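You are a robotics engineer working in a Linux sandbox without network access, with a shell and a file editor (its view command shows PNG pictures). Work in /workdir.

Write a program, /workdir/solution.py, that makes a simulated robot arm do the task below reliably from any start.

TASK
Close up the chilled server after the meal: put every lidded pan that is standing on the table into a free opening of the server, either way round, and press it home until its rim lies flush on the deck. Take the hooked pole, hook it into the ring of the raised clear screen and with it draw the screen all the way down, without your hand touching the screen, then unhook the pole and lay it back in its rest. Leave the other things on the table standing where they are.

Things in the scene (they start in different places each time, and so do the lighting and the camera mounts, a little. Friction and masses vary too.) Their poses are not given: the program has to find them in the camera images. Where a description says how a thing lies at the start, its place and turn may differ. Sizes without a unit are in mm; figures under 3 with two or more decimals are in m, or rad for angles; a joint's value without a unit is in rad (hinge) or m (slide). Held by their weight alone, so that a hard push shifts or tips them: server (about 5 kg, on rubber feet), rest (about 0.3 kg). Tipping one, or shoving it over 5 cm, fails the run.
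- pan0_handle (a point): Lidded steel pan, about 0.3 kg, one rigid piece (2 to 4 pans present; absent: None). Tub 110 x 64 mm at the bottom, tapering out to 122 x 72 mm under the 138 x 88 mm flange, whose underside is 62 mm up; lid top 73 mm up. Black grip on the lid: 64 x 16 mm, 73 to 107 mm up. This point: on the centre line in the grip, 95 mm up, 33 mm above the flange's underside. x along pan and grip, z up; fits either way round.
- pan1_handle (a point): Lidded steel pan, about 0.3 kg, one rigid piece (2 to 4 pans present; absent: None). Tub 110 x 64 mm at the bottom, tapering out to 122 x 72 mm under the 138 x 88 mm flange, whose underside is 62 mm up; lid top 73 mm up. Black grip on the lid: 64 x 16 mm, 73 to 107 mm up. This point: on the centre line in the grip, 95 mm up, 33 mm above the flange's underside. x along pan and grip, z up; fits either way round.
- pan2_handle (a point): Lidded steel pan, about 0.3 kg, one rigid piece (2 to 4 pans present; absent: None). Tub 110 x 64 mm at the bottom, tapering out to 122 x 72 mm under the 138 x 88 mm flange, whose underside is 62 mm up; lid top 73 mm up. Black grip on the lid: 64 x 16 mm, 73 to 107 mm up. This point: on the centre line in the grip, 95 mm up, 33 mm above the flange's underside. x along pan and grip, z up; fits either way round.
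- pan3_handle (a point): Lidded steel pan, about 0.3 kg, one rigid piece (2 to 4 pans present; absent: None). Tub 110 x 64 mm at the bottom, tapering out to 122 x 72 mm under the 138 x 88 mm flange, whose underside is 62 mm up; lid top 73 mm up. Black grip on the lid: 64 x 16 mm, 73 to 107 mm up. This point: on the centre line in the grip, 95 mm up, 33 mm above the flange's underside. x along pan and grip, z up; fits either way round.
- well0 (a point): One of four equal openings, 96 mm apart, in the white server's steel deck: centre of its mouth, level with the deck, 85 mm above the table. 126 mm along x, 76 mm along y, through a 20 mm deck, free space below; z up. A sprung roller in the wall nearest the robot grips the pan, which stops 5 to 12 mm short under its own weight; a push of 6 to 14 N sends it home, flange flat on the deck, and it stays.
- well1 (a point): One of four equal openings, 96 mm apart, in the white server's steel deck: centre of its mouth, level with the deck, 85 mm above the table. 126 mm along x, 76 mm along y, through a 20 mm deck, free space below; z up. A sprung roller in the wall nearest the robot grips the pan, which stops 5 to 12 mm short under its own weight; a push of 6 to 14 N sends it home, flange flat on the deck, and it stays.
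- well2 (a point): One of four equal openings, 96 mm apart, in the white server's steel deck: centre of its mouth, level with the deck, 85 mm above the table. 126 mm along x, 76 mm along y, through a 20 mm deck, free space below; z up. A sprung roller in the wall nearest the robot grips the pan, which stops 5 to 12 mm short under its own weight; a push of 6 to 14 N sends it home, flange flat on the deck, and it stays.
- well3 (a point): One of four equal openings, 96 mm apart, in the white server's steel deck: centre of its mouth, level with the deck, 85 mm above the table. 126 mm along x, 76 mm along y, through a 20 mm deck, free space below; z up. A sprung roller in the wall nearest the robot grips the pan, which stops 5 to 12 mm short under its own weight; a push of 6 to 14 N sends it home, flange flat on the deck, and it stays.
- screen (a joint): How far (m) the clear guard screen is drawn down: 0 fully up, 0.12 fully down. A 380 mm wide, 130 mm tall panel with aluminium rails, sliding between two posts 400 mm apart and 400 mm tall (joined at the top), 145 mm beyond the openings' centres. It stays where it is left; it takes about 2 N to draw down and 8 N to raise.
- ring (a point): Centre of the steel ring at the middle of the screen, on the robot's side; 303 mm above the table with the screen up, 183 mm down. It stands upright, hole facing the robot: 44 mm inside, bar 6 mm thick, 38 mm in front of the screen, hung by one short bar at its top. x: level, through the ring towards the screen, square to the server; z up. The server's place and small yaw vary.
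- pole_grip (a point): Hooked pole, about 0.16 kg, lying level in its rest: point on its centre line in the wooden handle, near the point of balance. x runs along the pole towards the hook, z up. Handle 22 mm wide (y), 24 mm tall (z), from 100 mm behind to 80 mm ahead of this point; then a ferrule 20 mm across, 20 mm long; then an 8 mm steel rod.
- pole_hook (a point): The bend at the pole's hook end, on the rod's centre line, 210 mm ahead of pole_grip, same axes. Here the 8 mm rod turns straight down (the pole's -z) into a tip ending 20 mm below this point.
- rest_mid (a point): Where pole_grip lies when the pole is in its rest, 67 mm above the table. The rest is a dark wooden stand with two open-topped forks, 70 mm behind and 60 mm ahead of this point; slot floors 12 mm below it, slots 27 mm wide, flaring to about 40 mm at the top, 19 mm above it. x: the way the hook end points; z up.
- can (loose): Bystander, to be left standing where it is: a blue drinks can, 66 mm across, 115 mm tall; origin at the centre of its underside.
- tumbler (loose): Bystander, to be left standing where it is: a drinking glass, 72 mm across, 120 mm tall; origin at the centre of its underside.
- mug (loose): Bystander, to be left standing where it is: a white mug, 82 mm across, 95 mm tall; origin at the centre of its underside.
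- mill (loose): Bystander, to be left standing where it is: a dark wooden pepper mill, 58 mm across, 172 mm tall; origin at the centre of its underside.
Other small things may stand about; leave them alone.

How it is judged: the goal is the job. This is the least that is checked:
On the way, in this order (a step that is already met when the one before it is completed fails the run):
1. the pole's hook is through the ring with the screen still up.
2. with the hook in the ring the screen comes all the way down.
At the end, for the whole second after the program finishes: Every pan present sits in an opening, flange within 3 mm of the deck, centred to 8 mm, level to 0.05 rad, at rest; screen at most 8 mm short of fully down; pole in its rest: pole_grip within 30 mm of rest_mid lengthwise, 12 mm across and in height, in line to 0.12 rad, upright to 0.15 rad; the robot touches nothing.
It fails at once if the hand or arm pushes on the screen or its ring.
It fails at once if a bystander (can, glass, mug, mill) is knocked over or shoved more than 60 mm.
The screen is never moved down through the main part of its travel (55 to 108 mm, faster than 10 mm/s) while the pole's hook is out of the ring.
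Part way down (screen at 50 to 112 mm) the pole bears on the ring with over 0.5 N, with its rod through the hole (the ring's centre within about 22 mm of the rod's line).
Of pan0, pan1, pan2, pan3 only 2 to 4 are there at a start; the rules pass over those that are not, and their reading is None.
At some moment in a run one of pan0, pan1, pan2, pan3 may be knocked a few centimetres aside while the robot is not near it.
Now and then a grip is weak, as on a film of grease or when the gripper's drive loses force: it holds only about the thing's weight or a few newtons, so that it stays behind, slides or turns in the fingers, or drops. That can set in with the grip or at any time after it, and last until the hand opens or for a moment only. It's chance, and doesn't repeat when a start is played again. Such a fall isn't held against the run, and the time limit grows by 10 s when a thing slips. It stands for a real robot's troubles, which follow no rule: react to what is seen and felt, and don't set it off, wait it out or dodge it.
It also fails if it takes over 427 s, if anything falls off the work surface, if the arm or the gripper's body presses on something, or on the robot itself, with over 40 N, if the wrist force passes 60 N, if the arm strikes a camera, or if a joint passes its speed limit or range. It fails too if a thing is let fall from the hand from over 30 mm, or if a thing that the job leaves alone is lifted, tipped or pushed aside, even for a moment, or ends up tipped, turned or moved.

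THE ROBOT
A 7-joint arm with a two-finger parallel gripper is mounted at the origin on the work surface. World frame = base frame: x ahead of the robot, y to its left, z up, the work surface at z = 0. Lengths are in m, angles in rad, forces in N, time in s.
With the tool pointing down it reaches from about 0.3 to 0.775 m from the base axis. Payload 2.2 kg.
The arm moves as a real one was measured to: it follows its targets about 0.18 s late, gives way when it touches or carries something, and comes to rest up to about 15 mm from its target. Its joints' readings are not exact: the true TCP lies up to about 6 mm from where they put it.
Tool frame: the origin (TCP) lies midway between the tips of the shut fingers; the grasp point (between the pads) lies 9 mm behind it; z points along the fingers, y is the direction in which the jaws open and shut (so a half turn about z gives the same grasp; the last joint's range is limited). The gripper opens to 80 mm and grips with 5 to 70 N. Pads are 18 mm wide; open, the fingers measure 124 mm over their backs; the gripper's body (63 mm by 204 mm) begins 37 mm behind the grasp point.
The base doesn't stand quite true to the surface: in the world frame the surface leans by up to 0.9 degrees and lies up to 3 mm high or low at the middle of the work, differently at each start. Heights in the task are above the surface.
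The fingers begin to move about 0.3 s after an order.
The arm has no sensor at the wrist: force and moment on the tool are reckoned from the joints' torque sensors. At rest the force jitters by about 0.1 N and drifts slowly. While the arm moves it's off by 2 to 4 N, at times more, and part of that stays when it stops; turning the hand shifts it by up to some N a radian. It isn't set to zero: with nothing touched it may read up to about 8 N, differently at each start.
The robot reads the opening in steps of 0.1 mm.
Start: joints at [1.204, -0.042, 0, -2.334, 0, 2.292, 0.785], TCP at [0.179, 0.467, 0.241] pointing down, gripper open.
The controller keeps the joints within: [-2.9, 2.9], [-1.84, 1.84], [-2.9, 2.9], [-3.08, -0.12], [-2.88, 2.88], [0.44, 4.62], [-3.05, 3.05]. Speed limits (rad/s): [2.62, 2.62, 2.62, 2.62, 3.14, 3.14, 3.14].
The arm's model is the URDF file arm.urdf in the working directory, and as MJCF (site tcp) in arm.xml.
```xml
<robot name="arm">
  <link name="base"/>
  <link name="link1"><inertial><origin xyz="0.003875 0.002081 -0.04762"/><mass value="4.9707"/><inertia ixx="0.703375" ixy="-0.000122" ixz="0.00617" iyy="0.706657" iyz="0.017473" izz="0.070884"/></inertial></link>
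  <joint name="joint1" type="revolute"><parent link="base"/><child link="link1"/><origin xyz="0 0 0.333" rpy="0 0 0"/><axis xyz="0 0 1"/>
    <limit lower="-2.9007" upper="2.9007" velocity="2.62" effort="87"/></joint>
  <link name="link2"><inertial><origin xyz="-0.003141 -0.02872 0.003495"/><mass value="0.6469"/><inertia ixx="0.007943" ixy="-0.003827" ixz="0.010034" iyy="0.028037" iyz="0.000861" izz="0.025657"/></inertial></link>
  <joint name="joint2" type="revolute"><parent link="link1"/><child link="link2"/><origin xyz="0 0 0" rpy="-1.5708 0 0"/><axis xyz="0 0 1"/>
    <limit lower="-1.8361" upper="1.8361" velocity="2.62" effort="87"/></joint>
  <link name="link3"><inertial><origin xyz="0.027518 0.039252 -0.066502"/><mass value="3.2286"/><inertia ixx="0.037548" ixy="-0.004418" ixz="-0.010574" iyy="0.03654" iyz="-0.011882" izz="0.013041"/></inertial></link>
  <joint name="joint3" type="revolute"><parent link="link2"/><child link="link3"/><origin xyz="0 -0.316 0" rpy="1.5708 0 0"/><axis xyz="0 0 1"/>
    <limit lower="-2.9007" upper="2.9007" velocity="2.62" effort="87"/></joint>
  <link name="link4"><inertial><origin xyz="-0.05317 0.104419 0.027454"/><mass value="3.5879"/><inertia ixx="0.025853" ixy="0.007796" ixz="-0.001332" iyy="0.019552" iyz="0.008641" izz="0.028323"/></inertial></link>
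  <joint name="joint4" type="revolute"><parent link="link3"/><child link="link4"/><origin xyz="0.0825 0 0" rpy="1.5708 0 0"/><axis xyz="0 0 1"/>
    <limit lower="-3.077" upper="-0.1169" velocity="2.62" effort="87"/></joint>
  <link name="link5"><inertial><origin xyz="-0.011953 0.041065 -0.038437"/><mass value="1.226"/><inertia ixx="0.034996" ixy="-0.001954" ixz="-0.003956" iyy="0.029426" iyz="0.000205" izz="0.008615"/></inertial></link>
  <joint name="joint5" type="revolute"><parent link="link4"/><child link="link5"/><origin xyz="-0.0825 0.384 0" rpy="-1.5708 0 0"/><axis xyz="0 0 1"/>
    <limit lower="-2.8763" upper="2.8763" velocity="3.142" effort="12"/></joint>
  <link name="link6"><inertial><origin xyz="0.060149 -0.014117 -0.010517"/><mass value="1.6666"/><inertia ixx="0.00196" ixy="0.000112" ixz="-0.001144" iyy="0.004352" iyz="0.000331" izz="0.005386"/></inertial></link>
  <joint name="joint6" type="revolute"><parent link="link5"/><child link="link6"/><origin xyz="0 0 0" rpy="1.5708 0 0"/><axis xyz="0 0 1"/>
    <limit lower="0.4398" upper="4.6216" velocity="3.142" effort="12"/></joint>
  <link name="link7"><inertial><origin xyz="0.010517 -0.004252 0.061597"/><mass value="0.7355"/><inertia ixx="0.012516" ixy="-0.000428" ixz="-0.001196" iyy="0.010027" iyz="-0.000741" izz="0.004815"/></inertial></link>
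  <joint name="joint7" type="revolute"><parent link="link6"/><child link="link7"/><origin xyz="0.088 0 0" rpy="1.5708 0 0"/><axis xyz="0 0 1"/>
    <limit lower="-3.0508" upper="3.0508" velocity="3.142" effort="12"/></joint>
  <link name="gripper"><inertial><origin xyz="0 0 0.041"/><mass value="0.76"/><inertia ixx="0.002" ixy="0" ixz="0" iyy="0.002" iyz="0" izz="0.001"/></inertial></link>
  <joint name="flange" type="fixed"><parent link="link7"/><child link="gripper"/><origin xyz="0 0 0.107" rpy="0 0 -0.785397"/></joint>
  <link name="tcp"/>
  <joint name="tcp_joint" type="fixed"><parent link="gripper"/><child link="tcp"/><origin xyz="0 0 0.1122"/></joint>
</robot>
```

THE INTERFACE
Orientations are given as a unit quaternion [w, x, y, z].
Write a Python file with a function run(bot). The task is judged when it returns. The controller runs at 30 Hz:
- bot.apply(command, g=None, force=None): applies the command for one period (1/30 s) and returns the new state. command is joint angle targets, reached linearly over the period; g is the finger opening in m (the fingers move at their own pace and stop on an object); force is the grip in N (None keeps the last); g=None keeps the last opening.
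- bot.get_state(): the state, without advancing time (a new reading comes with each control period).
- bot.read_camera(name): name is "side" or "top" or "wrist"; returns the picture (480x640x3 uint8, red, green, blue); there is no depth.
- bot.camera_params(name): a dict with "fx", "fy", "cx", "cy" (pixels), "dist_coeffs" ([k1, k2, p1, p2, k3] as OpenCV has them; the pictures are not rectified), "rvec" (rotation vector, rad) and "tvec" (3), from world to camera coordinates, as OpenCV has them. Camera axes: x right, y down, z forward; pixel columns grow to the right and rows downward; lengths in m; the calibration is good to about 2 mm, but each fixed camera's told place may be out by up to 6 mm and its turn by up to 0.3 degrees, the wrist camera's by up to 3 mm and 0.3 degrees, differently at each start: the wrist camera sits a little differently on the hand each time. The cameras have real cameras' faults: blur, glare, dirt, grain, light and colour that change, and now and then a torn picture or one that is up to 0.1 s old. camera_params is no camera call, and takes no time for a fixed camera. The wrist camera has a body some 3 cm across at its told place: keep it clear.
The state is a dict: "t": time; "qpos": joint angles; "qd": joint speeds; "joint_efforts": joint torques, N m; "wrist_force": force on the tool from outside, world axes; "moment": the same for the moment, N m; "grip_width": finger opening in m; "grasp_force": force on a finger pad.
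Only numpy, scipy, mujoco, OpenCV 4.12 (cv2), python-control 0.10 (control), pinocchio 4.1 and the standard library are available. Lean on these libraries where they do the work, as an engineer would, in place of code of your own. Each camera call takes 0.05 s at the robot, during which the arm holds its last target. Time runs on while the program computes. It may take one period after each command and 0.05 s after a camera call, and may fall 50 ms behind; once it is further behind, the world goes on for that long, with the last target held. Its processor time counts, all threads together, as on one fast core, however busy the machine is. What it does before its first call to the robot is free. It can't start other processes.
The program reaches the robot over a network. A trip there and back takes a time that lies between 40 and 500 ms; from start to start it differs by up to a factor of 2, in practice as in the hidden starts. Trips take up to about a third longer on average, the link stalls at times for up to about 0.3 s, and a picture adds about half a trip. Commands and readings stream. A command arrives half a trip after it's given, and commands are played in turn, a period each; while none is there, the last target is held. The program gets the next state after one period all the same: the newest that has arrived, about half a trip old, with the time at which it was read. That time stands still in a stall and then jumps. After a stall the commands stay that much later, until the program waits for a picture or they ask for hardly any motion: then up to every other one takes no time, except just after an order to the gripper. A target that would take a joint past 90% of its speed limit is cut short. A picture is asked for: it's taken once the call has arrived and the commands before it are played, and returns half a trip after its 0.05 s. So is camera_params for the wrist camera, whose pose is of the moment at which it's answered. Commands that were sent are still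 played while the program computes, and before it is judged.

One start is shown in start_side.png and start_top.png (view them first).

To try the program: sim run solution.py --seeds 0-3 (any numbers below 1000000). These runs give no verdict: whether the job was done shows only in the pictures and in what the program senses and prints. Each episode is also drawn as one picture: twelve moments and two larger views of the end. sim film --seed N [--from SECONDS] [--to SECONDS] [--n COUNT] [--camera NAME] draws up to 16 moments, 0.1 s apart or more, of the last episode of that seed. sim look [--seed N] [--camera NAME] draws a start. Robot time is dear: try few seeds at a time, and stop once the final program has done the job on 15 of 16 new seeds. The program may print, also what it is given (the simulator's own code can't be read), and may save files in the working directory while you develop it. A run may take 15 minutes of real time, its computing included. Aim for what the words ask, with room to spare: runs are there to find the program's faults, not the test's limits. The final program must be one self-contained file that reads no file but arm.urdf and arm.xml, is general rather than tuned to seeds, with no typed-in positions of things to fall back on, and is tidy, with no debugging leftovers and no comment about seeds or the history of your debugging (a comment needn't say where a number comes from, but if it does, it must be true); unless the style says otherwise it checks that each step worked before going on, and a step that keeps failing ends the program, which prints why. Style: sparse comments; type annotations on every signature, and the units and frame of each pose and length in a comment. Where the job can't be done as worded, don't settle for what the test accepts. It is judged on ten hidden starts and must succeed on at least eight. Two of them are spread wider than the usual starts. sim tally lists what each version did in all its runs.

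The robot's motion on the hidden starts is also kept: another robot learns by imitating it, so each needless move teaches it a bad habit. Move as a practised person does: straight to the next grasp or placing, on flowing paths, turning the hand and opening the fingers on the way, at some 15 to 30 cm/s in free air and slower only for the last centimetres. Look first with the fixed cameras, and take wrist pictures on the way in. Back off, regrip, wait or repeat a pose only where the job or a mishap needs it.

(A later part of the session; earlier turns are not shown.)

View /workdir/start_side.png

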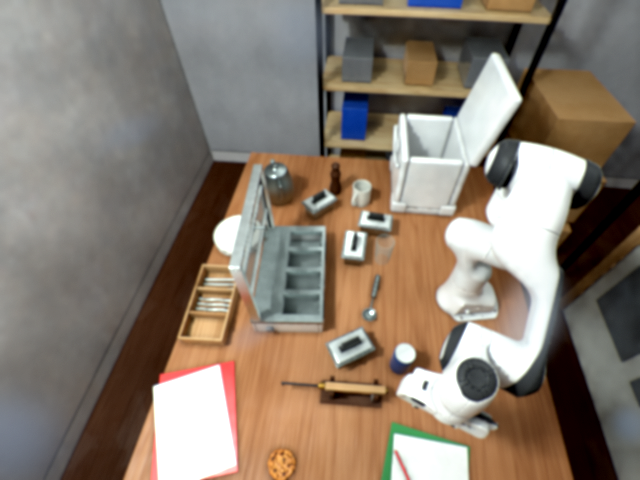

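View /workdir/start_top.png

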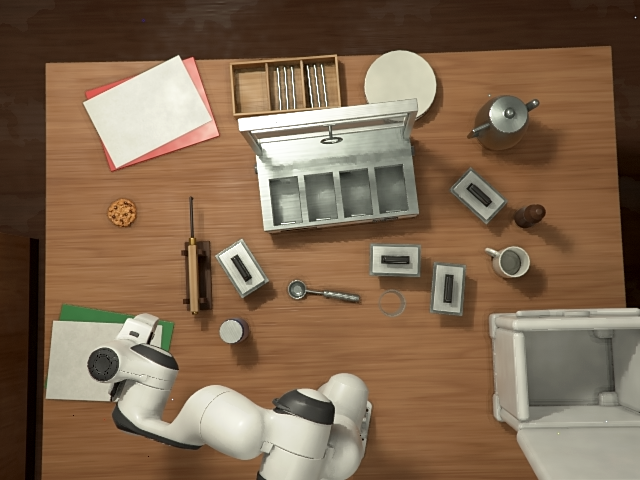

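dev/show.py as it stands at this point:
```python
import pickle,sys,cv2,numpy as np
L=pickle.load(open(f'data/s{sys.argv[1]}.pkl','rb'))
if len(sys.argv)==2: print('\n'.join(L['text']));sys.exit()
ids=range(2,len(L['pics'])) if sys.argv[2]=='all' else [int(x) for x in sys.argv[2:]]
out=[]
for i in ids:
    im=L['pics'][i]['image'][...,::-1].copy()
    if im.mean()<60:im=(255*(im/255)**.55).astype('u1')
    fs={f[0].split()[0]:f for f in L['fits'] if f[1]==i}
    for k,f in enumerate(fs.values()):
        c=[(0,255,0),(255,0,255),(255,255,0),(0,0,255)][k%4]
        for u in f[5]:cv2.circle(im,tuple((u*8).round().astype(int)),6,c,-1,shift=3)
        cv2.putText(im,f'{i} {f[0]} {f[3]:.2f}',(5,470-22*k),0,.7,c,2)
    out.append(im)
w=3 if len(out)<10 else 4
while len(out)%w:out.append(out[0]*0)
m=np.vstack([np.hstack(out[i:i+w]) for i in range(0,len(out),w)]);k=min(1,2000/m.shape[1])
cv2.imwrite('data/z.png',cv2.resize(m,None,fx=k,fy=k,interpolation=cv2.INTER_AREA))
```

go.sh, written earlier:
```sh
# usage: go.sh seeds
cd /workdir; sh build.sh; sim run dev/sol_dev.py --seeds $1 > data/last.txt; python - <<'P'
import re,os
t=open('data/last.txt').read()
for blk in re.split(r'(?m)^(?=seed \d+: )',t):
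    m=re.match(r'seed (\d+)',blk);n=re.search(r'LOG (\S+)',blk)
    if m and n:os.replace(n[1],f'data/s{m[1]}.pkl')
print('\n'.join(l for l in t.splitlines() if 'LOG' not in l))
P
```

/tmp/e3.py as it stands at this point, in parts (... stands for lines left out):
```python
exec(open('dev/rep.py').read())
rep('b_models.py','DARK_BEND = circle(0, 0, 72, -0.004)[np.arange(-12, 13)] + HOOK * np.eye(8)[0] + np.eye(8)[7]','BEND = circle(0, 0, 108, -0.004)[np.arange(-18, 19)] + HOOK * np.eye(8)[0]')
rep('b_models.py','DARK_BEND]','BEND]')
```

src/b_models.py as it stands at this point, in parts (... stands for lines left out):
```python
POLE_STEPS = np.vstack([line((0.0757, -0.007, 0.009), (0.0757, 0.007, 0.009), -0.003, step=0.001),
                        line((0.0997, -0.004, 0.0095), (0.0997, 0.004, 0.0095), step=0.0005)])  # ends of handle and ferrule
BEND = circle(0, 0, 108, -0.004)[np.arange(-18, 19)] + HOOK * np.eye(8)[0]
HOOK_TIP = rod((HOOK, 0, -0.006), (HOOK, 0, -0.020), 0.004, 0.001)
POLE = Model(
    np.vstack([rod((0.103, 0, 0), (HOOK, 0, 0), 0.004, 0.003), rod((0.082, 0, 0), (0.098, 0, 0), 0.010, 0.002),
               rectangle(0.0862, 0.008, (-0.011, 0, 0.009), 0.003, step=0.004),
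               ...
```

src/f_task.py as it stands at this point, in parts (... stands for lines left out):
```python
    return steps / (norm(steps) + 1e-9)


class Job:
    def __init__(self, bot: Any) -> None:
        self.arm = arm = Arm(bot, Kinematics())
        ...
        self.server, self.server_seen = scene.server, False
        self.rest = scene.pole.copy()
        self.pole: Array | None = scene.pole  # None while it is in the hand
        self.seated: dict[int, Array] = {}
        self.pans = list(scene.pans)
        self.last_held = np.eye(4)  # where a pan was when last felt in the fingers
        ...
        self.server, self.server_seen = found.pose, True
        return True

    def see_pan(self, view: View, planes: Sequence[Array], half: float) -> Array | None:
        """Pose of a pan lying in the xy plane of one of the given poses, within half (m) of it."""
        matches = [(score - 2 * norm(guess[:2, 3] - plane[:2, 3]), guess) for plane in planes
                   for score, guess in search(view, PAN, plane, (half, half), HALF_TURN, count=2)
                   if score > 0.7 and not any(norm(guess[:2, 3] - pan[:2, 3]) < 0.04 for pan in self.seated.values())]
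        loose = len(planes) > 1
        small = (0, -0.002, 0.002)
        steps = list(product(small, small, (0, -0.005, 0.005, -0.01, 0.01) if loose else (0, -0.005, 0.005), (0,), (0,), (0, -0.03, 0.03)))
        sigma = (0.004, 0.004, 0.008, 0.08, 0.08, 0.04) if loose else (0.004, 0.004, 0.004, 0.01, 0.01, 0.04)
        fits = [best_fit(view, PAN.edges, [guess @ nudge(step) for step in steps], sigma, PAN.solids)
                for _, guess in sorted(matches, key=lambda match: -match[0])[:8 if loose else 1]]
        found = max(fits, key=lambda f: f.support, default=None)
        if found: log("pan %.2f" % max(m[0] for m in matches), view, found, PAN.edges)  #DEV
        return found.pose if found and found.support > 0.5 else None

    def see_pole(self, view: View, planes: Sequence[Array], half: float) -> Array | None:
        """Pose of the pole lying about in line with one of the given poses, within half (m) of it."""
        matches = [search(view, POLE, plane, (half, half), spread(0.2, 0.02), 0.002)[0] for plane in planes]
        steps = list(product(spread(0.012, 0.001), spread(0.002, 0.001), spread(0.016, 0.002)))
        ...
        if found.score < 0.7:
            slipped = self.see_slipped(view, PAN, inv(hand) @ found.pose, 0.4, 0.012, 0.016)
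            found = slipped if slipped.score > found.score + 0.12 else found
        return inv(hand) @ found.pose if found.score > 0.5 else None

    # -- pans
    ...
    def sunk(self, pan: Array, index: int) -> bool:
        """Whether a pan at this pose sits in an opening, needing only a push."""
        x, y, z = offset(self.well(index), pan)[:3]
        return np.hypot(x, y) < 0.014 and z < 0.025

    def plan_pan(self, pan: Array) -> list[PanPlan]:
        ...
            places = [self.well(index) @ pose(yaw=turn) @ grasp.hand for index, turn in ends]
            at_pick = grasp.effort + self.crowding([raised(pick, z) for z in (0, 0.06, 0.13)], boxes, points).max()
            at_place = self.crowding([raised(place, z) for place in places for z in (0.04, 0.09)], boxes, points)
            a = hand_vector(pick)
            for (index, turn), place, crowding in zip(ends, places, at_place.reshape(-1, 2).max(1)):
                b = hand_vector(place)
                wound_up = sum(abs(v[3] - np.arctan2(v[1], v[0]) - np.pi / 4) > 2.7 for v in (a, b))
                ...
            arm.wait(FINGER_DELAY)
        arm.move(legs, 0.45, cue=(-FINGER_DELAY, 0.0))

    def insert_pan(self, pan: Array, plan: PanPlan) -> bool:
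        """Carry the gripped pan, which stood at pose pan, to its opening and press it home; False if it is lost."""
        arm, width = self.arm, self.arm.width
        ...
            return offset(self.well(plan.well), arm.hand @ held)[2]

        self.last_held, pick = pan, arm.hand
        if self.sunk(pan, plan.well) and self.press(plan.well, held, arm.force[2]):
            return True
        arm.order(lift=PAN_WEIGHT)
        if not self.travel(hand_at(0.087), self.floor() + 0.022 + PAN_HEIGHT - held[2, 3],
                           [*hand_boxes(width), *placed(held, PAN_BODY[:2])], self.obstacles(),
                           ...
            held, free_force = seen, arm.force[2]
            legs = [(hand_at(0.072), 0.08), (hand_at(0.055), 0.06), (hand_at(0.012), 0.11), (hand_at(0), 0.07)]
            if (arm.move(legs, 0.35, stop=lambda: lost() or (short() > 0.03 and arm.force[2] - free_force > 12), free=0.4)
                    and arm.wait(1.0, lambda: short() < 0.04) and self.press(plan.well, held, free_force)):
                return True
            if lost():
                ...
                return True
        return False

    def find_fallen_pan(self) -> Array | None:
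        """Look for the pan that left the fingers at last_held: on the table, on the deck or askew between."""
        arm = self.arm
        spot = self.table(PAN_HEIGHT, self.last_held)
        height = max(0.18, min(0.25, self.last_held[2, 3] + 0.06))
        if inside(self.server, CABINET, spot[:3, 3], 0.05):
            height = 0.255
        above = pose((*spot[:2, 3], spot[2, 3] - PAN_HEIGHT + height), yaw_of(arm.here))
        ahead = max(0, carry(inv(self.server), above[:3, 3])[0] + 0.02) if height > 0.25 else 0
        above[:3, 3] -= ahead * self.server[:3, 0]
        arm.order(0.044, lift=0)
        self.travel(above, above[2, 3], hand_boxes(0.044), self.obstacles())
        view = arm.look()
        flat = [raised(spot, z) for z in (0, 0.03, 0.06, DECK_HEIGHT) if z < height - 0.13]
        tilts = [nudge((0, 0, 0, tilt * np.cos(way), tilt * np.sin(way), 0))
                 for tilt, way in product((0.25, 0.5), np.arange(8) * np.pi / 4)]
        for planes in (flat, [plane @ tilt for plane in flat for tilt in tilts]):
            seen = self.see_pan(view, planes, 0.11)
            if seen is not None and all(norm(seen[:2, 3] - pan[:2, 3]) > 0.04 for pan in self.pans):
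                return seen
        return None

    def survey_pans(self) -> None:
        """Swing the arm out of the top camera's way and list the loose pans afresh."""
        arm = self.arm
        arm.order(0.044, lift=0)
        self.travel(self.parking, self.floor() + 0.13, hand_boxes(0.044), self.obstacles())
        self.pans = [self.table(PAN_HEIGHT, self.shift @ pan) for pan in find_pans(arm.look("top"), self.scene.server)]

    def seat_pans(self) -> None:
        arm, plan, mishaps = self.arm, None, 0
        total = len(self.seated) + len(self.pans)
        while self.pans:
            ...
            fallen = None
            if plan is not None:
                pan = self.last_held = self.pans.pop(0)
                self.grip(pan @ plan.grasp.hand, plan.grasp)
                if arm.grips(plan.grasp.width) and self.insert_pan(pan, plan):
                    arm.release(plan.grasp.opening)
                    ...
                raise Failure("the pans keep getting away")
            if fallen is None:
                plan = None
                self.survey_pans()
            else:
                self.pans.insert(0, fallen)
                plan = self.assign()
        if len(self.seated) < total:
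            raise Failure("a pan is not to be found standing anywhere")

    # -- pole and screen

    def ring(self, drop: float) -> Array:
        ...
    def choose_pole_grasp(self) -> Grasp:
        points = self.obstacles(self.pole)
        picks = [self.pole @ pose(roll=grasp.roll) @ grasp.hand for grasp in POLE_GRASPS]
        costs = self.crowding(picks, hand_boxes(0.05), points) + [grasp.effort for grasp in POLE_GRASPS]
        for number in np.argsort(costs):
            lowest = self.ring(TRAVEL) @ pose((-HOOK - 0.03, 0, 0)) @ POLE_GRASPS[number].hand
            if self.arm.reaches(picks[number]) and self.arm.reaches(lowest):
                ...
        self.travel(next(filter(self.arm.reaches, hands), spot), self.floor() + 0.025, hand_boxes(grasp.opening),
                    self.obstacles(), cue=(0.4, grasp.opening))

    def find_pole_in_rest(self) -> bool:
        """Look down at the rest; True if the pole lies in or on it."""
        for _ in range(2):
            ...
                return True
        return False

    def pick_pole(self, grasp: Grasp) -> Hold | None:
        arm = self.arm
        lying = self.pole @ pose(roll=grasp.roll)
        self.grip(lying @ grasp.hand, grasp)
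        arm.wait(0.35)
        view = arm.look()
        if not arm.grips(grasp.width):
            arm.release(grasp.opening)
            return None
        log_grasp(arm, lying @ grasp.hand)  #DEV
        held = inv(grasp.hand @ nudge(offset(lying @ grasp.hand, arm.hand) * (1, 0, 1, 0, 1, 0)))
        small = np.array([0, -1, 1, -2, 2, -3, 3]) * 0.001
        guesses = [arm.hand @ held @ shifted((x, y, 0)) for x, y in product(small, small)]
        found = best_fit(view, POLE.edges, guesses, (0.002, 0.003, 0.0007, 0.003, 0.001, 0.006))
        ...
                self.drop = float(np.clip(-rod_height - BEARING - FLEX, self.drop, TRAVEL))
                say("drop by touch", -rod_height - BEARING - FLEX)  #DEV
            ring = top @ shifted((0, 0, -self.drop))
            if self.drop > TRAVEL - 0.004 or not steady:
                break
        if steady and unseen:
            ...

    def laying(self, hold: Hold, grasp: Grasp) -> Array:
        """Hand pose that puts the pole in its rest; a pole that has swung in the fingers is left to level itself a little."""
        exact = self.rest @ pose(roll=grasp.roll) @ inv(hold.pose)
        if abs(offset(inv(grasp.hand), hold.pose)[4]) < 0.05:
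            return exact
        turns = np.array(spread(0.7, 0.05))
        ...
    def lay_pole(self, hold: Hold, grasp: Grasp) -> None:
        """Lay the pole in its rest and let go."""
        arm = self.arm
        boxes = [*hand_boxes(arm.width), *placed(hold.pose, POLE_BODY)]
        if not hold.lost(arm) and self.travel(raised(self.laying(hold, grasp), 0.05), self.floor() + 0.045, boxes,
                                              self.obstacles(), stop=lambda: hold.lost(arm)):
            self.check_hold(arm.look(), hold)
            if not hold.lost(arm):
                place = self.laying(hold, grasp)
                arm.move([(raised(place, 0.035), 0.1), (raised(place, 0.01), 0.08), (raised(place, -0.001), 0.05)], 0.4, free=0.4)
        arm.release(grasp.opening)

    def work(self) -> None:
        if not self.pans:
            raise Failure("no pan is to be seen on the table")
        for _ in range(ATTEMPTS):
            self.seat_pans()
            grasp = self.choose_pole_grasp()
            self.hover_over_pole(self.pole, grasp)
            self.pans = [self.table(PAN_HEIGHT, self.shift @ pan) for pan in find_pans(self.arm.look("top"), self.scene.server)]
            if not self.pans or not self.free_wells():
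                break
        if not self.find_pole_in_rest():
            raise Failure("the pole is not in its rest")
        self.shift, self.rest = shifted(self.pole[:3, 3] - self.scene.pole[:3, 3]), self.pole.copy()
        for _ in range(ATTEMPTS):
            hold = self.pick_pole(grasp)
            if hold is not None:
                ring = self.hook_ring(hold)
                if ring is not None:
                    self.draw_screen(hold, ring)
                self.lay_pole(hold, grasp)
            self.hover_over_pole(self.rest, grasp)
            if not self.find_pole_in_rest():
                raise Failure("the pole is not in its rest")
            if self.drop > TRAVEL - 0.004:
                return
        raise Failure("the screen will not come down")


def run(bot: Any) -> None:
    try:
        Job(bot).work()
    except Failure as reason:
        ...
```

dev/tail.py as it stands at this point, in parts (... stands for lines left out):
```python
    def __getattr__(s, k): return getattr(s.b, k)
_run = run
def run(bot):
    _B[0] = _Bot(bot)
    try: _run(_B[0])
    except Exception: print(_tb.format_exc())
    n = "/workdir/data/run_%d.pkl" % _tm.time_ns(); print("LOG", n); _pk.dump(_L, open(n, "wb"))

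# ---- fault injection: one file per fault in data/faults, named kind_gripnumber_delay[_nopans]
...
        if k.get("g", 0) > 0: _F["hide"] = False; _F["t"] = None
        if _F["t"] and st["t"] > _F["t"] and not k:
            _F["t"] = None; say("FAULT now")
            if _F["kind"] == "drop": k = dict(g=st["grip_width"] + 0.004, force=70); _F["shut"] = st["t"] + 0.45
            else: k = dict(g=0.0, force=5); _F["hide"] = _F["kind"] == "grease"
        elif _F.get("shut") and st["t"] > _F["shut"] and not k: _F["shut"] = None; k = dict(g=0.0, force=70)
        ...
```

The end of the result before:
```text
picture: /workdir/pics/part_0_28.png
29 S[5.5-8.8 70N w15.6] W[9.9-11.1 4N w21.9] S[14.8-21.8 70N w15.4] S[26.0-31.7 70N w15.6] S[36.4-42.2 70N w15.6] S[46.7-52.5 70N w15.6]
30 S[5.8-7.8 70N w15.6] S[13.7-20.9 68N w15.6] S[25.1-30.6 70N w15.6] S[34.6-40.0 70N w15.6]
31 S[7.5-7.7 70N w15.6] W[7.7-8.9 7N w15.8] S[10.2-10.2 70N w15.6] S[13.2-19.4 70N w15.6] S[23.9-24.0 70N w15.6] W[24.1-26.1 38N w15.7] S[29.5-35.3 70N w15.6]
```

View /workdir/pics/part_0_28.png

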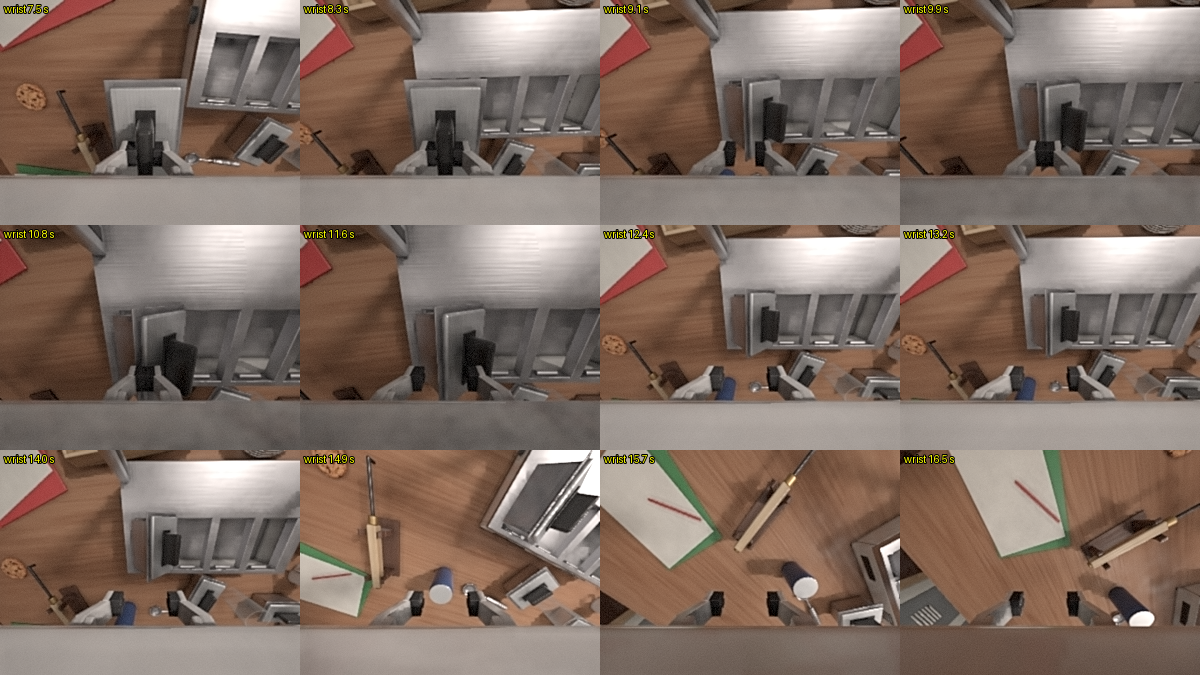

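```bash
cd /workdir && cat > /tmp/e5.py <<'E'
exec(open('dev/rep.py').read())
rep('b_models.py','''HOOK_TIP = rod((HOOK, 0, -0.006), (HOOK, 0, -0.020), 0.004, 0.001)
''','')
between('f_task.py','    def see_pan(','    def see_pole','''    def see_pan(self, view: View, planes: Sequence[Array], half: float) -> Array | None:
        """Pose of a pan within half (m) of the one pose given, turned any way, or roughly in line with one of many."""
        loose = len(planes) > 1
        known = [*self.seated.values(), *self.pans] if loose else self.seated.values()
        matches = [(score - (0.5 if loose else 2) * norm(guess[:2, 3] - plane[:2, 3]), guess) for plane in planes
                   for score, guess in search(view, PAN, plane, (half, half), HALF_TURN[8:23] if loose else HALF_TURN, count=2)
                   if score > (0.5 if loose else 0.7) and not any(norm(guess[:2, 3] - pan[:2, 3]) < 0.04 for pan in known)]
        small = spread(0.002, 0.002)
        steps = list(product(small, small, spread(0.015 if loose else 0.005, 0.005), (0,), (0,), spread(0.03, 0.03)))
        sigma = (0.004, 0.004, 0.008, 0.1, 0.1, 0.04) if loose else (0.004, 0.004, 0.004, 0.01, 0.01, 0.04)
        fits = [best_fit(view, PAN.edges, [guess @ nudge(step) for step in steps], sigma, PAN.solids)
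                for _, guess in sorted(matches, key=lambda match: -match[0])[:40 if loose else 1]]
        found = max(fits, key=lambda f: f.score, default=None)
        if found: log("pan %.2f" % max(m[0] for m in matches), view, found, PAN.edges)  #DEV
        return found.pose if found and found.support > 0.5 and found.score > 0.55 else None

''')
rep('f_task.py','''            a = hand_vector(pick)
''','''            at_pick += 9 * (tilt_of(pan) > 0.1 and not self.arm.reaches(pick))
            a = hand_vector(pick)
''')
between('f_task.py','    def grip(','    def insert_pan','''    def grip(self, thing: Array, grasp: Grasp) -> None:
        """Come down onto a grasp of the thing at this pose and shut the fingers."""
        arm = self.arm

        def above(height: float) -> Array:
            return thing @ shifted((0, 0, height)) @ grasp.hand

        aside = offset(arm.here, above(arm.here[2, 3] - above(0)[2, 3]))
        legs = [(above(0.045), 0.16), (above(0.012), 0.12), (above(0), 0.06)]
        if norm(aside[:3]) > 0.025 or norm(aside[3:]) > 0.2:
            legs[0] = (above(HOVER), 0.2)
        if abs(arm.width - grasp.opening) > 0.005:
            arm.order(grasp.opening)
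            arm.wait(FINGER_DELAY)
        arm.move(legs, 0.45, cue=(-FINGER_DELAY, 0.0))

''')
rep('f_task.py','self.grip(pan @ plan.grasp.hand, plan.grasp)','self.grip(pan, plan.grasp)')
rep('f_task.py','self.grip(lying @ grasp.hand, grasp)','self.grip(lying, grasp)')
rep('f_task.py','''        if self.sunk(pan, plan.well) and self.press(plan.well, held, arm.force[2]):
            return True
''','''        free_force = arm.force[2]
        if (self.sunk(pan, plan.well) and arm.move([(hand_at(0), 0.04)], 0.4, stop=lost, free=0)
                and self.press(plan.well, held, free_force)):
            return True
''')
rep('f_task.py','return np.hypot(x, y) < 0.014 and z < 0.025','return np.hypot(x, y) < 0.014 and z < 0.018')
rep('f_task.py','short() < 0.04) and','short() < 0.024) and')
rep('f_task.py','if found.score > 0.5 else None','if found.score > 0.55 else None')
between('f_task.py','    def find_fallen_pan','    def seat_pans','''    def find_fallen_pan(self) -> Array | None:
        """Look for the pan that left the fingers at last_held: on the table, or askew on the deck or in an opening."""
        arm = self.arm
        spot = self.table(PAN_HEIGHT, self.last_held)
        local = inv(self.server) @ spot
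        near_server = inside(self.server, CABINET, spot[:3, 3], 0.02)
        height = 0.255 if near_server else np.clip(self.last_held[2, 3] + 0.06, 0.18, 0.25)
        askew = [raised(spot, z) @ pose(pitch=pitch, roll=roll)
                 for z, pitch, roll in product((0, 0.025, 0.05, DECK_HEIGHT), spread(0.5, 0.25), spread(1.0, 0.2))]
        for aside in (0, 0.06, -0.06):
            x = min(local[0, 3], -0.02) if near_server else local[0, 3]
            place = carry(self.server, np.array([x, local[1, 3] + aside, height - DECK_HEIGHT]))
            self.travel(pose(place, yaw_of(arm.here)), place[2], hand_boxes(arm.width), self.obstacles())
            view = arm.look()
            seen = self.see_pan(view, [spot], 0.11) if not near_server else None
            if seen is None or any(norm(seen[:2, 3] - pan[:2, 3]) < 0.04 for pan in self.pans):
                seen = self.see_pan(view, askew, 0.11)
            if seen is not None:
                return seen
            height = 0.255
        return None

    def survey(self) -> View:
        """Swing the arm out of the top camera's way and take its picture."""
        self.travel(self.parking, self.floor() + 0.13, hand_boxes(self.arm.width), self.obstacles())
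        return self.arm.look("top")

    def list_pans(self, top: View) -> None:
        self.pans = [self.table(PAN_HEIGHT, self.shift @ pan) for pan in find_pans(top, self.scene.server)]

''')
rep('f_task.py','''                self.survey_pans()
''','''                self.list_pans(self.survey())
                if len(self.seated) + len(self.pans) < total:
                    raise Failure("a pan is not to be found standing anywhere")
''')
rep('f_task.py','''        if len(self.seated) < total:
            raise Failure("a pan is not to be found standing anywhere")

    # -- pole''','''
    # -- pole''')

# pole
rep('f_task.py','''        costs = self.crowding(picks, hand_boxes(0.05), points) + [grasp.effort for grasp in POLE_GRASPS]
''','''        lays = [self.rest @ pose(roll=grasp.roll) @ grasp.hand for grasp in POLE_GRASPS]
        costs = self.crowding(picks + lays, hand_boxes(0.05), points).reshape(2, -1).max(0) + [grasp.effort for grasp in POLE_GRASPS]
''')
between('f_task.py','    def find_pole_in_rest','    def pick_pole','''    def look_for_pole(self, planes: Sequence[Array], half: float) -> bool:
        """Look down for the pole within half (m) of the given poses; True if it is found."""
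        for _ in range(2):
            view = self.arm.look()
            seen = self.see_pole(view, planes, half)
            if seen is not None:
                self.pole, self.hook_side = seen, hook_side(view, seen) if self.pole_fell else 0
                say("pole vs rest", offset(self.rest, seen), self.hook_side, hook_side(view, seen))  #DEV
                return True
        return False

    def pole_rests(self) -> bool:
        away = np.abs(offset(self.rest, self.pole))
        return bool(np.all(away < (0.02, 0.009, 0.009, 0.1, 0.06, 0.08))) and not self.hook_side

    def find_fallen_pole(self) -> Grasp:
        """Find the pole wherever it lies, go above it and choose how to take it."""
        top, self.pole_fell = self.survey(), True
        score, guess = max((search(top, POLE, pose((0.47, 0, z)), (0.32, 0.64), np.arange(-np.pi, np.pi, 0.035))[0]
                            for z in (0.02, 0.08)), key=lambda match: match[0])
        say("fallen pole", score, hand_vector(guess))  #DEV
        self.pole = raised(self.shift @ guess, 0.07 - guess[2, 3])
        if score > 0.7:
            self.hover_over_pole(raised(self.pole, 0.025), self.choose_pole_grasp())
            planes = [self.table(height, self.pole) @ pose(pitch=pitch)
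                      for height, pitch in product(np.arange(0.015, 0.14, 0.02), spread(0.48, 0.08))]
            if self.look_for_pole(planes, 0.05):
                return self.choose_pole_grasp()
        raise Failure("the pole has fallen where it cannot be found")

''')
rep('f_task.py','''class Job:''','''def hook_side(view: View, pole: Array) -> int:
    """For a pole found at this pose: 1 or -1 if it lies on its side with the hook's tip along or against y, else 0."""
    def colour(x: float, y: float) -> Array:
        patch = [[(x + dx, y + dy, 0) for dx in spread(0.003, 0.001)] for dy in spread(0.003, 0.001)]
        return np.log(view.sample(view.project(carry(pole, np.array(patch)))) + 8).mean((0, 1))

    steel = colour(HOOK - 0.01, 0)
    likeness = {side: norm(colour(HOOK, 0.015 * side) - steel) / norm(colour(HOOK + 0.012, 0.015 * side) - steel)
                for side in (-1, 1)}
    side = min(likeness, key=likeness.get)
    return side if likeness[side] < 0.4 else 0


class Job:''')
rep('f_task.py','''        self.seated: dict''','''        self.pole_fell, self.hook_side = False, 0
        self.seated: dict''')
rep('f_task.py','''        exact = self.rest @ pose(roll=grasp.roll) @ inv(hold.pose)
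''','''        exact = self.rest @ pose(roll=-RIGHTING * self.hook_side or grasp.roll) @ inv(hold.pose)
''')
rep('f_task.py','''FLEX = ''','''RIGHTING = 0.96  # roll past which a pole laid in its rest on its side tips upright, rad
FLEX = ''')
rep('f_task.py','''        boxes = [*hand_boxes(arm.width), *placed(hold.pose, POLE_BODY)]
''','''        boxes = [*hand_boxes(arm.width), *placed(hold.pose, POLE_BODY)]
        if self.hook_side and self.crowding([self.laying(hold, grasp)], boxes[:4], self.obstacles(self.rest))[0] > 1:
            raise Failure("there is no room to turn the fallen pole upright")
''')
rep('f_task.py','''        arm.release(grasp.opening)

    def work''','''        arm.release(grasp.opening)
        if self.hook_side:
            arm.move([(arm.here @ shifted((0, 0, 0.04)), 0.1)], 0.3)

    def work''')
between('f_task.py','    def work','def run(','''    def work(self) -> None:
        if not self.pans:
            raise Failure("no pan is to be seen on the table")
        for _ in range(ATTEMPTS):
            self.seat_pans()
            grasp = self.choose_pole_grasp()
            self.hover_over_pole(self.pole, grasp)
            self.list_pans(self.arm.look("top"))
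            if not self.pans or not self.free_wells():
                break
        if not self.look_for_pole([self.table(POLE_HEIGHT, self.rest)], 0.04):
            raise Failure("the pole is not in its rest")
        self.shift, self.rest = shifted(self.pole[:3, 3] - self.scene.pole[:3, 3]), self.pole.copy()
        for _ in range(2 * ATTEMPTS):
            ready = self.pole_rests()
            if ready and self.drop > DOWN:
                return
            hold = self.pick_pole(grasp)
            if hold is not None:
                ring = self.hook_ring(hold) if ready else None
                if ring is not None:
                    self.draw_screen(hold, ring)
                self.lay_pole(hold, grasp)
            self.hover_over_pole(self.rest, grasp)
            if not self.look_for_pole([self.rest], 0.04):
                grasp = self.find_fallen_pole()
        raise Failure("the screen will not come down" if self.drop <= DOWN else "the pole will not stay in its rest")


''')
rep('f_task.py','self.drop > TRAVEL - 0.004','self.drop > DOWN')
rep('f_task.py','''FLEX = ''','''DOWN = TRAVEL - 0.004  # drop from which the screen counts as down, m
FLEX = ''')
E
python /tmp/e5.py; python - <<'E'
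s=open('/workdir/dev/tail.py').read()
s=s.replace('st["t"] + 0.45','st["t"] + 0.2').replace('''    except Exception: print(_tb.format_exc())
    n = "/workdir/data/run_%d.pkl" % _tm.time_ns(); print("LOG", n); _pk.dump(_L, open(n, "wb"))''','''    except Exception: print(_tb.format_exc())
    _pk.dump(_L, open(_N, "wb"))''').replace('''    _B[0] = _Bot(bot)
''','''    _B[0] = _Bot(bot); print("LOG", _N)
''').replace('''    return v
Arm.look''','''    if _F and name == "wrist": _pk.dump(_L, open(_N, "wb"))
    return v
Arm.look''').replace('def say(','_N = "/workdir/data/run_%d.pkl" % _tm.time_ns()\ndef say(')
open('/workdir/dev/tail.py','w').write(s)
E
touch data/faults/{drop_1_2.0_nopans,drop_1_3.0_nopans,grease_1_5.0_nopans,weak_1_6.5_nopans}; sh go.sh 32-35; for s in 32 33 34 35; do echo == $s; python dev/show.py $s | cut -c1-150; done
```

```text
seed 32: ran (11.52 s, 0.6 s of it while the program computed)
  peaks (forces smoothed over 0.04 s; joint_speed as a share of its limit): {'wrist_N': 2.54, 'joint_speed': 0.47}
  printed:
    FAULT grease_1_5.0_nopans
    Traceback (most recent call last):
      File "/workdir/dev/sol_dev.py", line 1466, in run
        try: _run(_B[0])
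             ~~~~^^^^^^^
      File "/workdir/dev/sol_dev.py", line 1428, in run
        Job(bot).work()
        ~~~~~~~~~~~~~^^
      File "/workdir/dev/sol_dev.py", line 1416, in work
        ring = self.hook_ring(hold) if ready else None
               ~~~~~~~~~~~~~~^^^^^^
      File "/workdir/dev/sol_dev.py", line 1302, in hook_ring
        ring = self.see_screen(view, hold, sorted(np.arange(max(0, expected - reach), min(TRAVEL, expected + reach), 0.001),
      File "/workdir/dev/sol_dev.py", line 1270, in see_screen
        if not self.see_server(view, hidden):
               ~~~~~~~~~~~~~~~^^^^^^^^^^^^^^
      File "/workdir/dev/sol_dev.py", line 915, in see_server
        self.adopt(self.server, found.pose)
        ~~~~~~~~~~^^^^^^^^^^^^^^^^^^^^^^^^^
      File "/workdir/dev/sol_dev.py", line 898, in adopt
        self.rest, self.pole = change @ self.rest, change @ self.pole
                                                   ~~~~~~~^~~~~~~~~~~
    ValueError: matmul: Input operand 1 does not have enough dimensions (has 0, gufunc core with signature (n?,k),(k,m?)->(n?,m?) requires 1)
seed 33: ran (10.88 s, 0.62 s of it while the program computed)
  peaks (forces smoothed over 0.04 s; joint_speed as a share of its limit): {'wrist_N': 2.54, 'joint_speed': 0.52}
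  printed:
    FAULT weak_1_6.5_nopans
    Traceback (most recent call last):
      File "/workdir/dev/sol_dev.py", line 1466, in run
        try: _run(_B[0])
             ~~~~^^^^^^^
      File "/workdir/dev/sol_dev.py", line 1428, in run
        Job(bot).work()
        ~~~~~~~~~~~~~^^
      File "/workdir/dev/sol_dev.py", line 1416, in work
        ring = self.hook_ring(hold) if ready else None
               ~~~~~~~~~~~~~~^^^^^^
      File "/workdir/dev/sol_dev.py", line 1302, in hook_ring
        ring = self.see_screen(view, hold, sorted(np.arange(max(0, expected - reach), min(TRAVEL, expected + reach), 0.001),
      File "/workdir/dev/sol_dev.py", line 1270, in see_screen
        if not self.see_server(view, hidden):
               ~~~~~~~~~~~~~~~^^^^^^^^^^^^^^
      File "/workdir/dev/sol_dev.py", line 915, in see_server
        self.adopt(self.server, found.pose)
        ~~~~~~~~~~^^^^^^^^^^^^^^^^^^^^^^^^^
      File "/workdir/dev/sol_dev.py", line 898, in adopt
        self.rest, self.pole = change @ self.rest, change @ self.pole
                                                   ~~~~~~~^~~~~~~~~~~
    ValueError: matmul: Input operand 1 does not have enough dimensions (has 0, gufunc core with signature (n?,k),(k,m?)->(n?,m?) requires 1)
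seed 34: ran (90.39 s, 6.38 s of it while the program computed)
  peaks (forces smoothed over 0.04 s; joint_speed as a share of its limit): {'wrist_N': 14.2, 'joint_speed': 0.67}
  printed:
    FAULT drop_1_3.0_nopans
    The pole slipped in the fingers
    Traceback (most recent call last):
      File "/workdir/dev/sol_dev.py", line 1466, in run
        try: _run(_B[0])
             ~~~~^^^^^^^
      File "/workdir/dev/sol_dev.py", line 1428, in run
        Job(bot).work()
        ~~~~~~~~~~~~~^^
      File "/workdir/dev/sol_dev.py", line 1416, in work
        ring = self.hook_ring(hold) if ready else None
               ~~~~~~~~~~~~~~^^^^^^
      File "/workdir/dev/sol_dev.py", line 1302, in hook_ring
        ring = self.see_screen(view, hold, sorted(np.arange(max(0, expected - reach), min(TRAVEL, expected + reach), 0.001),
      File "/workdir/dev/sol_dev.py", line 1270, in see_screen
        if not self.see_server(view, hidden):
               ~~~~~~~~~~~~~~~^^^^^^^^^^^^^^
      File "/workdir/dev/sol_dev.py", line 915, in see_server
        self.adopt(self.server, found.pose)
        ~~~~~~~~~~^^^^^^^^^^^^^^^^^^^^^^^^^
      File "/workdir/dev/sol_dev.py", line 898, in adopt
        self.rest, self.pole = change @ self.rest, change @ self.pole
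                                                   ~~~~~~~^~~~~~~~~~~
    ValueError: matmul: Input operand 1 does not have enough dimensions (has 0, gufunc core with signature (n?,k),(k,m?)->(n?,m?) requires 1)
seed 35: ran (43.83 s, 2.92 s of it while the program computed)
  peaks (forces smoothed over 0.04 s; joint_speed as a share of its limit): {'wrist_N': 19.15, 'joint_speed': 0.7}
  printed:
    FAULT drop_1_2.0_nopans
    Traceback (most recent call last):
      File "/workdir/dev/sol_dev.py", line 1466, in run
        try: _run(_B[0])
             ~~~~^^^^^^^
      File "/workdir/dev/sol_dev.py", line 1428, in run
        Job(bot).work()
        ~~~~~~~~~~~~~^^
      File "/workdir/dev/sol_dev.py", line 1416, in work
        ring = self.hook_ring(hold) if ready else None
               ~~~~~~~~~~~~~~^^^^^^
      File "/workdir/dev/sol_dev.py", line 1302, in hook_ring
        ring = self.see_screen(view, hold, sorted(np.arange(max(0, expected - reach), min(TRAVEL, expected + reach), 0.001),
      File "/workdir/dev/sol_dev.py", line 1270, in see_screen
        if not self.see_server(view, hidden):
               ~~~~~~~~~~~~~~~^^^^^^^^^^^^^^
      File "/workdir/dev/sol_dev.py", line 915, in see_server
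        self.adopt(self.server, found.pose)
        ~~~~~~~~~~^^^^^^^^^^^^^^^^^^^^^^^^^
      File "/workdir/dev/sol_dev.py", line 898, in adopt
        self.rest, self.pole = change @ self.rest, change @ self.pole
                                                   ~~~~~~~^~~~~~~~~~~
    ValueError: matmul: Input operand 1 does not have enough dimensions (has 0, gufunc core with signature (n?,k),(k,m?)->(n?,m?) requires 1)
seed 32 drawn, picture: /workdir/pics/film_64_32.png
seed 33 drawn, picture: /workdir/pics/film_64_33.png
seed 34 drawn, picture: /workdir/pics/film_64_34.png
seed 35 drawn, picture: /workdir/pics/film_64_35.png
4 run
== 32
  1.52 pole grasp [ 0.0031  0.     -0.0055  0.     -0.35    0.    ] 0 [0.0213]
  4.36 pole 1.09 pic 3 sup 0.78 n 201 sc 0.79 [0.406  0.4458 0.0768] [ 0.3063 -0.0005  0.    ]
  4.36 pole vs rest [ 0.0033 -0.0104  0.0098  0.     -0.0005  0.0363] 0 0
  6.47 grasp err [ 0.0005 -0.001   0.0008 -0.0026 -0.0016 -0.002 ] w 0.02142
  6.53 gripped pic 4 sup 0.56 n 83 sc 0.66 [0.4046 0.4455 0.0766] [ 0.3024 -0.0004 -0.0018]
  6.53 held [-0.0015  0.      0.0054  0.      0.3516  0.    ] [-0.0029  0.0011  0.0057 -0.0002  0.3517 -0.0011]
 10.02 hold pic 5 sup 0.61 n 92 sc 0.62 [0.4469 0.0549 0.3202] [-0.0259 -0.2194 -0.001 ]
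 10.02 change [ 0.     -0.     -0.      0.      0.0043  0.0004] slide 0.0000
 10.07 server pic 5 sup 0.83 n 281 sc 0.79 [0.599  0.0403 0.0943] [-0.0202 -0.012  -0.0068]
== 33
  1.40 pole grasp [ 0.0031  0.     -0.0055  0.     -0.35    0.    ] 0 [0.0213]
  4.08 pole 1.18 pic 3 sup 0.84 n 216 sc 0.79 [0.3734 0.3834 0.0693] [ 0.218  -0.0008 -0.    ]
  4.08 pole vs rest [ 0.004   0.0028  0.0023 -0.     -0.0008  0.038 ] 0 0
  6.18 grasp err [ 0.0002 -0.001  -0.     -0.0009 -0.0008 -0.0025] w 0.021539000000000003
  6.18 gripped pic 4 sup 0.75 n 113 sc 0.70 [0.3726 0.3825 0.0691] [ 0.2145 -0.0008 -0.    ]
  6.18 held [-0.0012  0.      0.0062  0.      0.3508  0.    ] [-0.0023  0.0003  0.0064 -0.0002  0.3509 -0.0008]
  9.38 hold pic 5 sup 0.75 n 111 sc 0.62 [0.3877 0.0866 0.3203] [ 0.0498 -0.1433 -0.0017]
  9.38 change [ 0.0001 -0.0001 -0.      0.0001  0.0008  0.0008] slide 0.0000
  9.44 server pic 5 sup 0.79 n 274 sc 0.77 [0.542  0.0951 0.0895] [ 0.0646 -0.0009 -0.0067]
== 34
  1.57 pole grasp [ 0.0031  0.     -0.0055  0.     -0.35    0.    ] 0 [0.0213]
  4.31 pole 1.19 pic 3 sup 0.76 n 197 sc 0.75 [0.4123 0.4176 0.0706] [0.2056 0.0001 0.0001]
  4.31 pole vs rest [0.0016 0.0099 0.0036 0.0001 0.0001 0.0256] 0 0
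  6.47 grasp err [ 0.0006 -0.0011  0.0004 -0.0016 -0.0011 -0.0024] w 0.021539000000000003
  6.47 gripped pic 4 sup 0.58 n 83 sc 0.67 [0.4111 0.4179 0.0707] [ 0.2025  0.0001 -0.0006]
  6.47 held [-0.0016  0.      0.0058  0.      0.3511  0.    ] [-0.0027  0.0017  0.0062 -0.      0.3511 -0.0003]
  9.00 FAULT now
  9.73 hold pic 5 sup 0.62 n 94 sc 0.42 [0.4368 0.0753 0.3201] [ 0.0244 -0.2242 -0.0007]
  9.73 change [ 0.      0.0001  0.     -0.     -0.0001 -0.0002] slide 0.0000
 17.86 fallen pole 1.1095448732376099 [0.3925 0.0025 0.02   0.6384 0.     0.    ]
 17.86 pole grasp [ 0.0031  0.     -0.0055  0.     -0.35    0.    ] 0 [0.03]
 22.12 pole 1.16 pic 9 sup 0.68 n 193 sc 0.64 [0.3969 0.0089 0.0413] [ 0.6707 -0.3281 -0.0101]
 22.12 pole vs rest [-0.0985 -0.3969 -0.0293  0.0664 -0.3245  0.4593] 0 0
 22.12 pole grasp [ 0.0031  0.     -0.0055  0.     -0.35    0.    ] 0 [0.03]
 26.39 grasp err [ 0.001   0.001   0.0026 -0.0012  0.0047  0.0054] w 0.023562
 26.44 gripped pic 10 sup 0.60 n 94 sc 0.69 [0.3954 0.01   0.0411] [ 0.6759 -0.328  -0.0147]
 26.44 held [-0.002   0.      0.0036  0.      0.3453  0.    ] [-0.0025  0.0008  0.0038  0.      0.3453  0.0002]
 47.83 hold pic 11 sup 0.65 n 95 sc 0.74 [0.4125 0.4174 0.1215] [ 0.2072 -0.0021 -0.0012]
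 47.83 change [ 0.     -0.0002  0.      0.0001 -0.0018  0.0006] slide -0.0005
 51.07 pole 1.16 pic 12 sup 0.76 n 197 sc 0.71 [0.4111 0.4152 0.0703] [ 0.2039 -0.0005  0.0001]
 51.07 pole vs rest [-0.0017 -0.002  -0.0003  0.     -0.0006 -0.0017] 1 1
 56.97 pole 1.17 pic 14 sup 0.74 n 196 sc 0.72 [0.4113 0.415  0.0703] [ 0.2111 -0.0005  0.0001]
 56.97 pole vs rest [-0.0015 -0.0023 -0.0003  0.     -0.0006  0.0055] 1 1
 59.23 grasp err [ 0.0009  0.0003  0.0017  0.0009 -0.0014 -0.0019] w 0.023443000000000002
 59.23 gripped pic 15 sup 0.50 n 75 sc 0.70 [0.4099 0.4158 0.0705] [ 0.2105 -0.0006  0.0016]
 59.23 held [-0.0019  0.      0.0045  0.      0.3514  0.    ] [-0.003   0.0008  0.005   0.0002  0.3513  0.0009]
 62.09 hold pic 16 sup 0.60 n 92 sc 0.69 [0.4132 0.4186 0.1226] [ 0.209   0.0007 -0.9462]
 62.09 change [-0.      0.0001  0.      0.0001 -0.0023  0.0005] slide 0.0000
 66.88 pole 1.10 pic 17 sup 0.45 n 118 sc 0.55 [0.4244 0.4127 0.0556] [0.2389 0.0001 0.0001]
 67.58 pole 1.10 pic 18 sup 0.45 n 118 sc 0.55 [0.4238 0.4131 0.0556] [ 0.2378 -0.0002  0.0001]
 71.03 fallen pole 1.198914885520935 [0.42   0.415  0.02   0.2184 0.     0.    ]
 71.03 pole grasp [ 0.0031  0.     -0.0055  0.     -0.35    0.    ] 0 [0.0293]
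 74.39 pole 1.19 pic 20 sup 0.61 n 172 sc 0.68 [0.4289 0.4127 0.0265] [ 0.2377 -0.2284 -0.0046]
 74.39 pole vs rest [ 0.0152 -0.0082 -0.0441 -0.0009 -0.2285  0.0315] 0 0
 74.39 pole grasp [ 0.0012  0.     -0.0059  0.     -0.13    0.    ] 0 [0.0178]
 77.05 grasp err [ 0.0102  0.0069  0.0186  0.0226 -0.017  -0.0006] w 0.020349000000000003
 77.05 gripped pic 21 sup 0.39 n 58 sc 0.41 [0.4305 0.4185 0.0271] [ 0.2397 -0.2284  0.0175]
 77.05 held [-0.0108  0.     -0.0124  0.      0.147   0.    ] [-0.0078 -0.0019 -0.0129 -0.      0.147  -0.0007]
 79.34 hold pic 22 sup 0.13 n 19 sc 0.09 [0.4119 0.4161 0.1193] [ 0.2059 -0.0005 -0.0041]
 79.34 change [-0.     -0.0002 -0.     -0.      0.0003 -0.0002] slide 0.0000
 79.56 slipped pic 22 sup 0.26 n 36 sc 0.47 [0.4151 0.4162 0.1238] [ 0.2058 -0.0949 -0.004 ]
 79.56 slip [ 0.0031 -0.0008  0.0044  0.0002 -0.0942 -0.0008]
 83.10 pole 1.19 pic 23 sup 0.73 n 189 sc 0.74 [0.4088 0.4187 0.0709] [ 0.1993 -0.0001  0.    ]
 83.10 pole vs rest [-0.0032  0.0018  0.0003 -0.     -0.0002 -0.0063] 0 0
 85.38 grasp err [ 0.0006 -0.      0.0017  0.0017 -0.0003 -0.0005] w 0.021539000000000003
 85.38 gripped pic 24 sup 0.67 n 83 sc 0.62 [0.4102 0.4205 0.0707] [ 0.1985 -0.      0.0017]
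 85.38 held [-0.001   0.      0.0044  0.      0.1303  0.    ] [ 0.0007  0.0015  0.004  -0.0001  0.1303 -0.0005]
 88.79 hold pic 25 sup 0.67 n 89 sc 0.50 [0.4355 0.0756 0.3214] [ 0.028  -0.4426 -0.0032]
 88.79 change [ 0.0001  0.0002 -0.     -0.      0.0015 -0.0003] slide 0.0005
 88.86 server pic 25 sup 0.84 n 274 sc 0.81 [0.5836 0.0849 0.0876] [ 0.0461 -0.007  -0.0074]
== 35
  1.17 pole grasp [ 0.0031  0.     -0.0055  0.     -0.35    0.    ] 0 [0.021]
  3.89 pole 1.13 pic 3 sup 0.83 n 216 sc 0.79 [0.363  0.2815 0.0725] [ 0.3085  0.0002 -0.    ]
  3.89 pole vs rest [ 0.0002 -0.0011  0.0055 -0.      0.0002  0.0385] 0 0
  5.81 grasp err [-0.0007 -0.0006 -0.0005 -0.0002  0.002  -0.0042] w 0.021658
  5.81 gripped pic 4 sup 0.55 n 83 sc 0.69 [0.3603 0.28   0.0722] [0.3054 0.0003 0.0012]
  5.89 held [-0.0004  0.      0.0067  0.      0.348   0.    ] [-0.0033 -0.0001  0.0075  0.0001  0.3481  0.0009]
  7.50 FAULT now
 11.68 pole 0.73 pic 5 sup 0.40 n 97 sc 0.25 [0.3535 0.2489 0.0874] [ 0.1283  0.0004 -0.    ]
 12.11 pole 0.70 pic 6 sup 0.38 n 99 sc 0.24 [0.353  0.2465 0.0874] [ 0.1429  0.0004 -0.    ]
 15.73 fallen pole 1.048119306564331 [ 0.405   0.005   0.02   -0.3766  0.      0.    ]
 15.73 pole grasp [ 0.0031  0.     -0.0055  0.     -0.35    0.    ] 0 [0.03]
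 19.92 pole 1.08 pic 8 sup 0.82 n 239 sc 0.67 [ 0.4197 -0.0035  0.031 ] [-0.3881 -0.4505  0.0051]
 19.92 pole vs rest [-0.0325 -0.2888 -0.0416 -0.152  -0.434  -0.6834] 0 0
 19.92 pole grasp [ 0.0031  0.     -0.0055  0.     -0.35    0.    ] 0 [0.03]
 26.23 grasp err [ 0.0164  0.0034  0.0157  0.0272 -0.0291 -0.0319] w 0.021539000000000003
 26.28 gripped pic 9 sup 0.65 n 124 sc 0.63 [0.4209 0.0021 0.0305] [-0.4107 -0.4499  0.0517]
 26.28 held [-0.0177  0.     -0.009   0.      0.3791  0.    ] [-0.0188  0.0014 -0.0086 -0.0001  0.3791 -0.0002]
 29.82 hold pic 10 sup 0.67 n 121 sc 0.71 [0.3627 0.2789 0.1206] [ 0.3332  0.0174 -0.0258]
 29.82 change [ 0.     -0.0001  0.     -0.     -0.0007  0.0005] slide -0.0005
 33.35 pole 1.09 pic 11 sup 0.84 n 218 sc 0.77 [0.3566 0.2798 0.0735] [ 0.2919  0.0004 -0.    ]
 33.35 pole vs rest [-0.0066  0.0003  0.001  -0.      0.0002 -0.0166] 0 0
 35.68 grasp err [ 0.0001 -0.0002  0.0009 -0.0007  0.0037  0.005 ] w 0.021539000000000003
 35.74 gripped pic 12 sup 0.63 n 95 sc 0.71 [0.3574 0.2795 0.0735] [ 0.3     0.0005 -0.0023]
 35.74 held [-0.0012  0.      0.0053  0.      0.3463  0.    ] [-0.0006 -0.0003  0.005   0.0007  0.3463  0.0036]
 42.38 hold pic 13 sup 0.69 n 104 sc 0.57 [0.4386 0.0283 0.3215] [ 0.0815 -0.229  -0.0013]
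 42.38 change [ 0.      0.0003 -0.      0.      0.0024 -0.0001] slide 0.0000
 42.42 server pic 13 sup 0.78 n 260 sc 0.73 [0.5912 0.0369 0.0891] [ 0.1059 -0.0093 -0.003 ]
```

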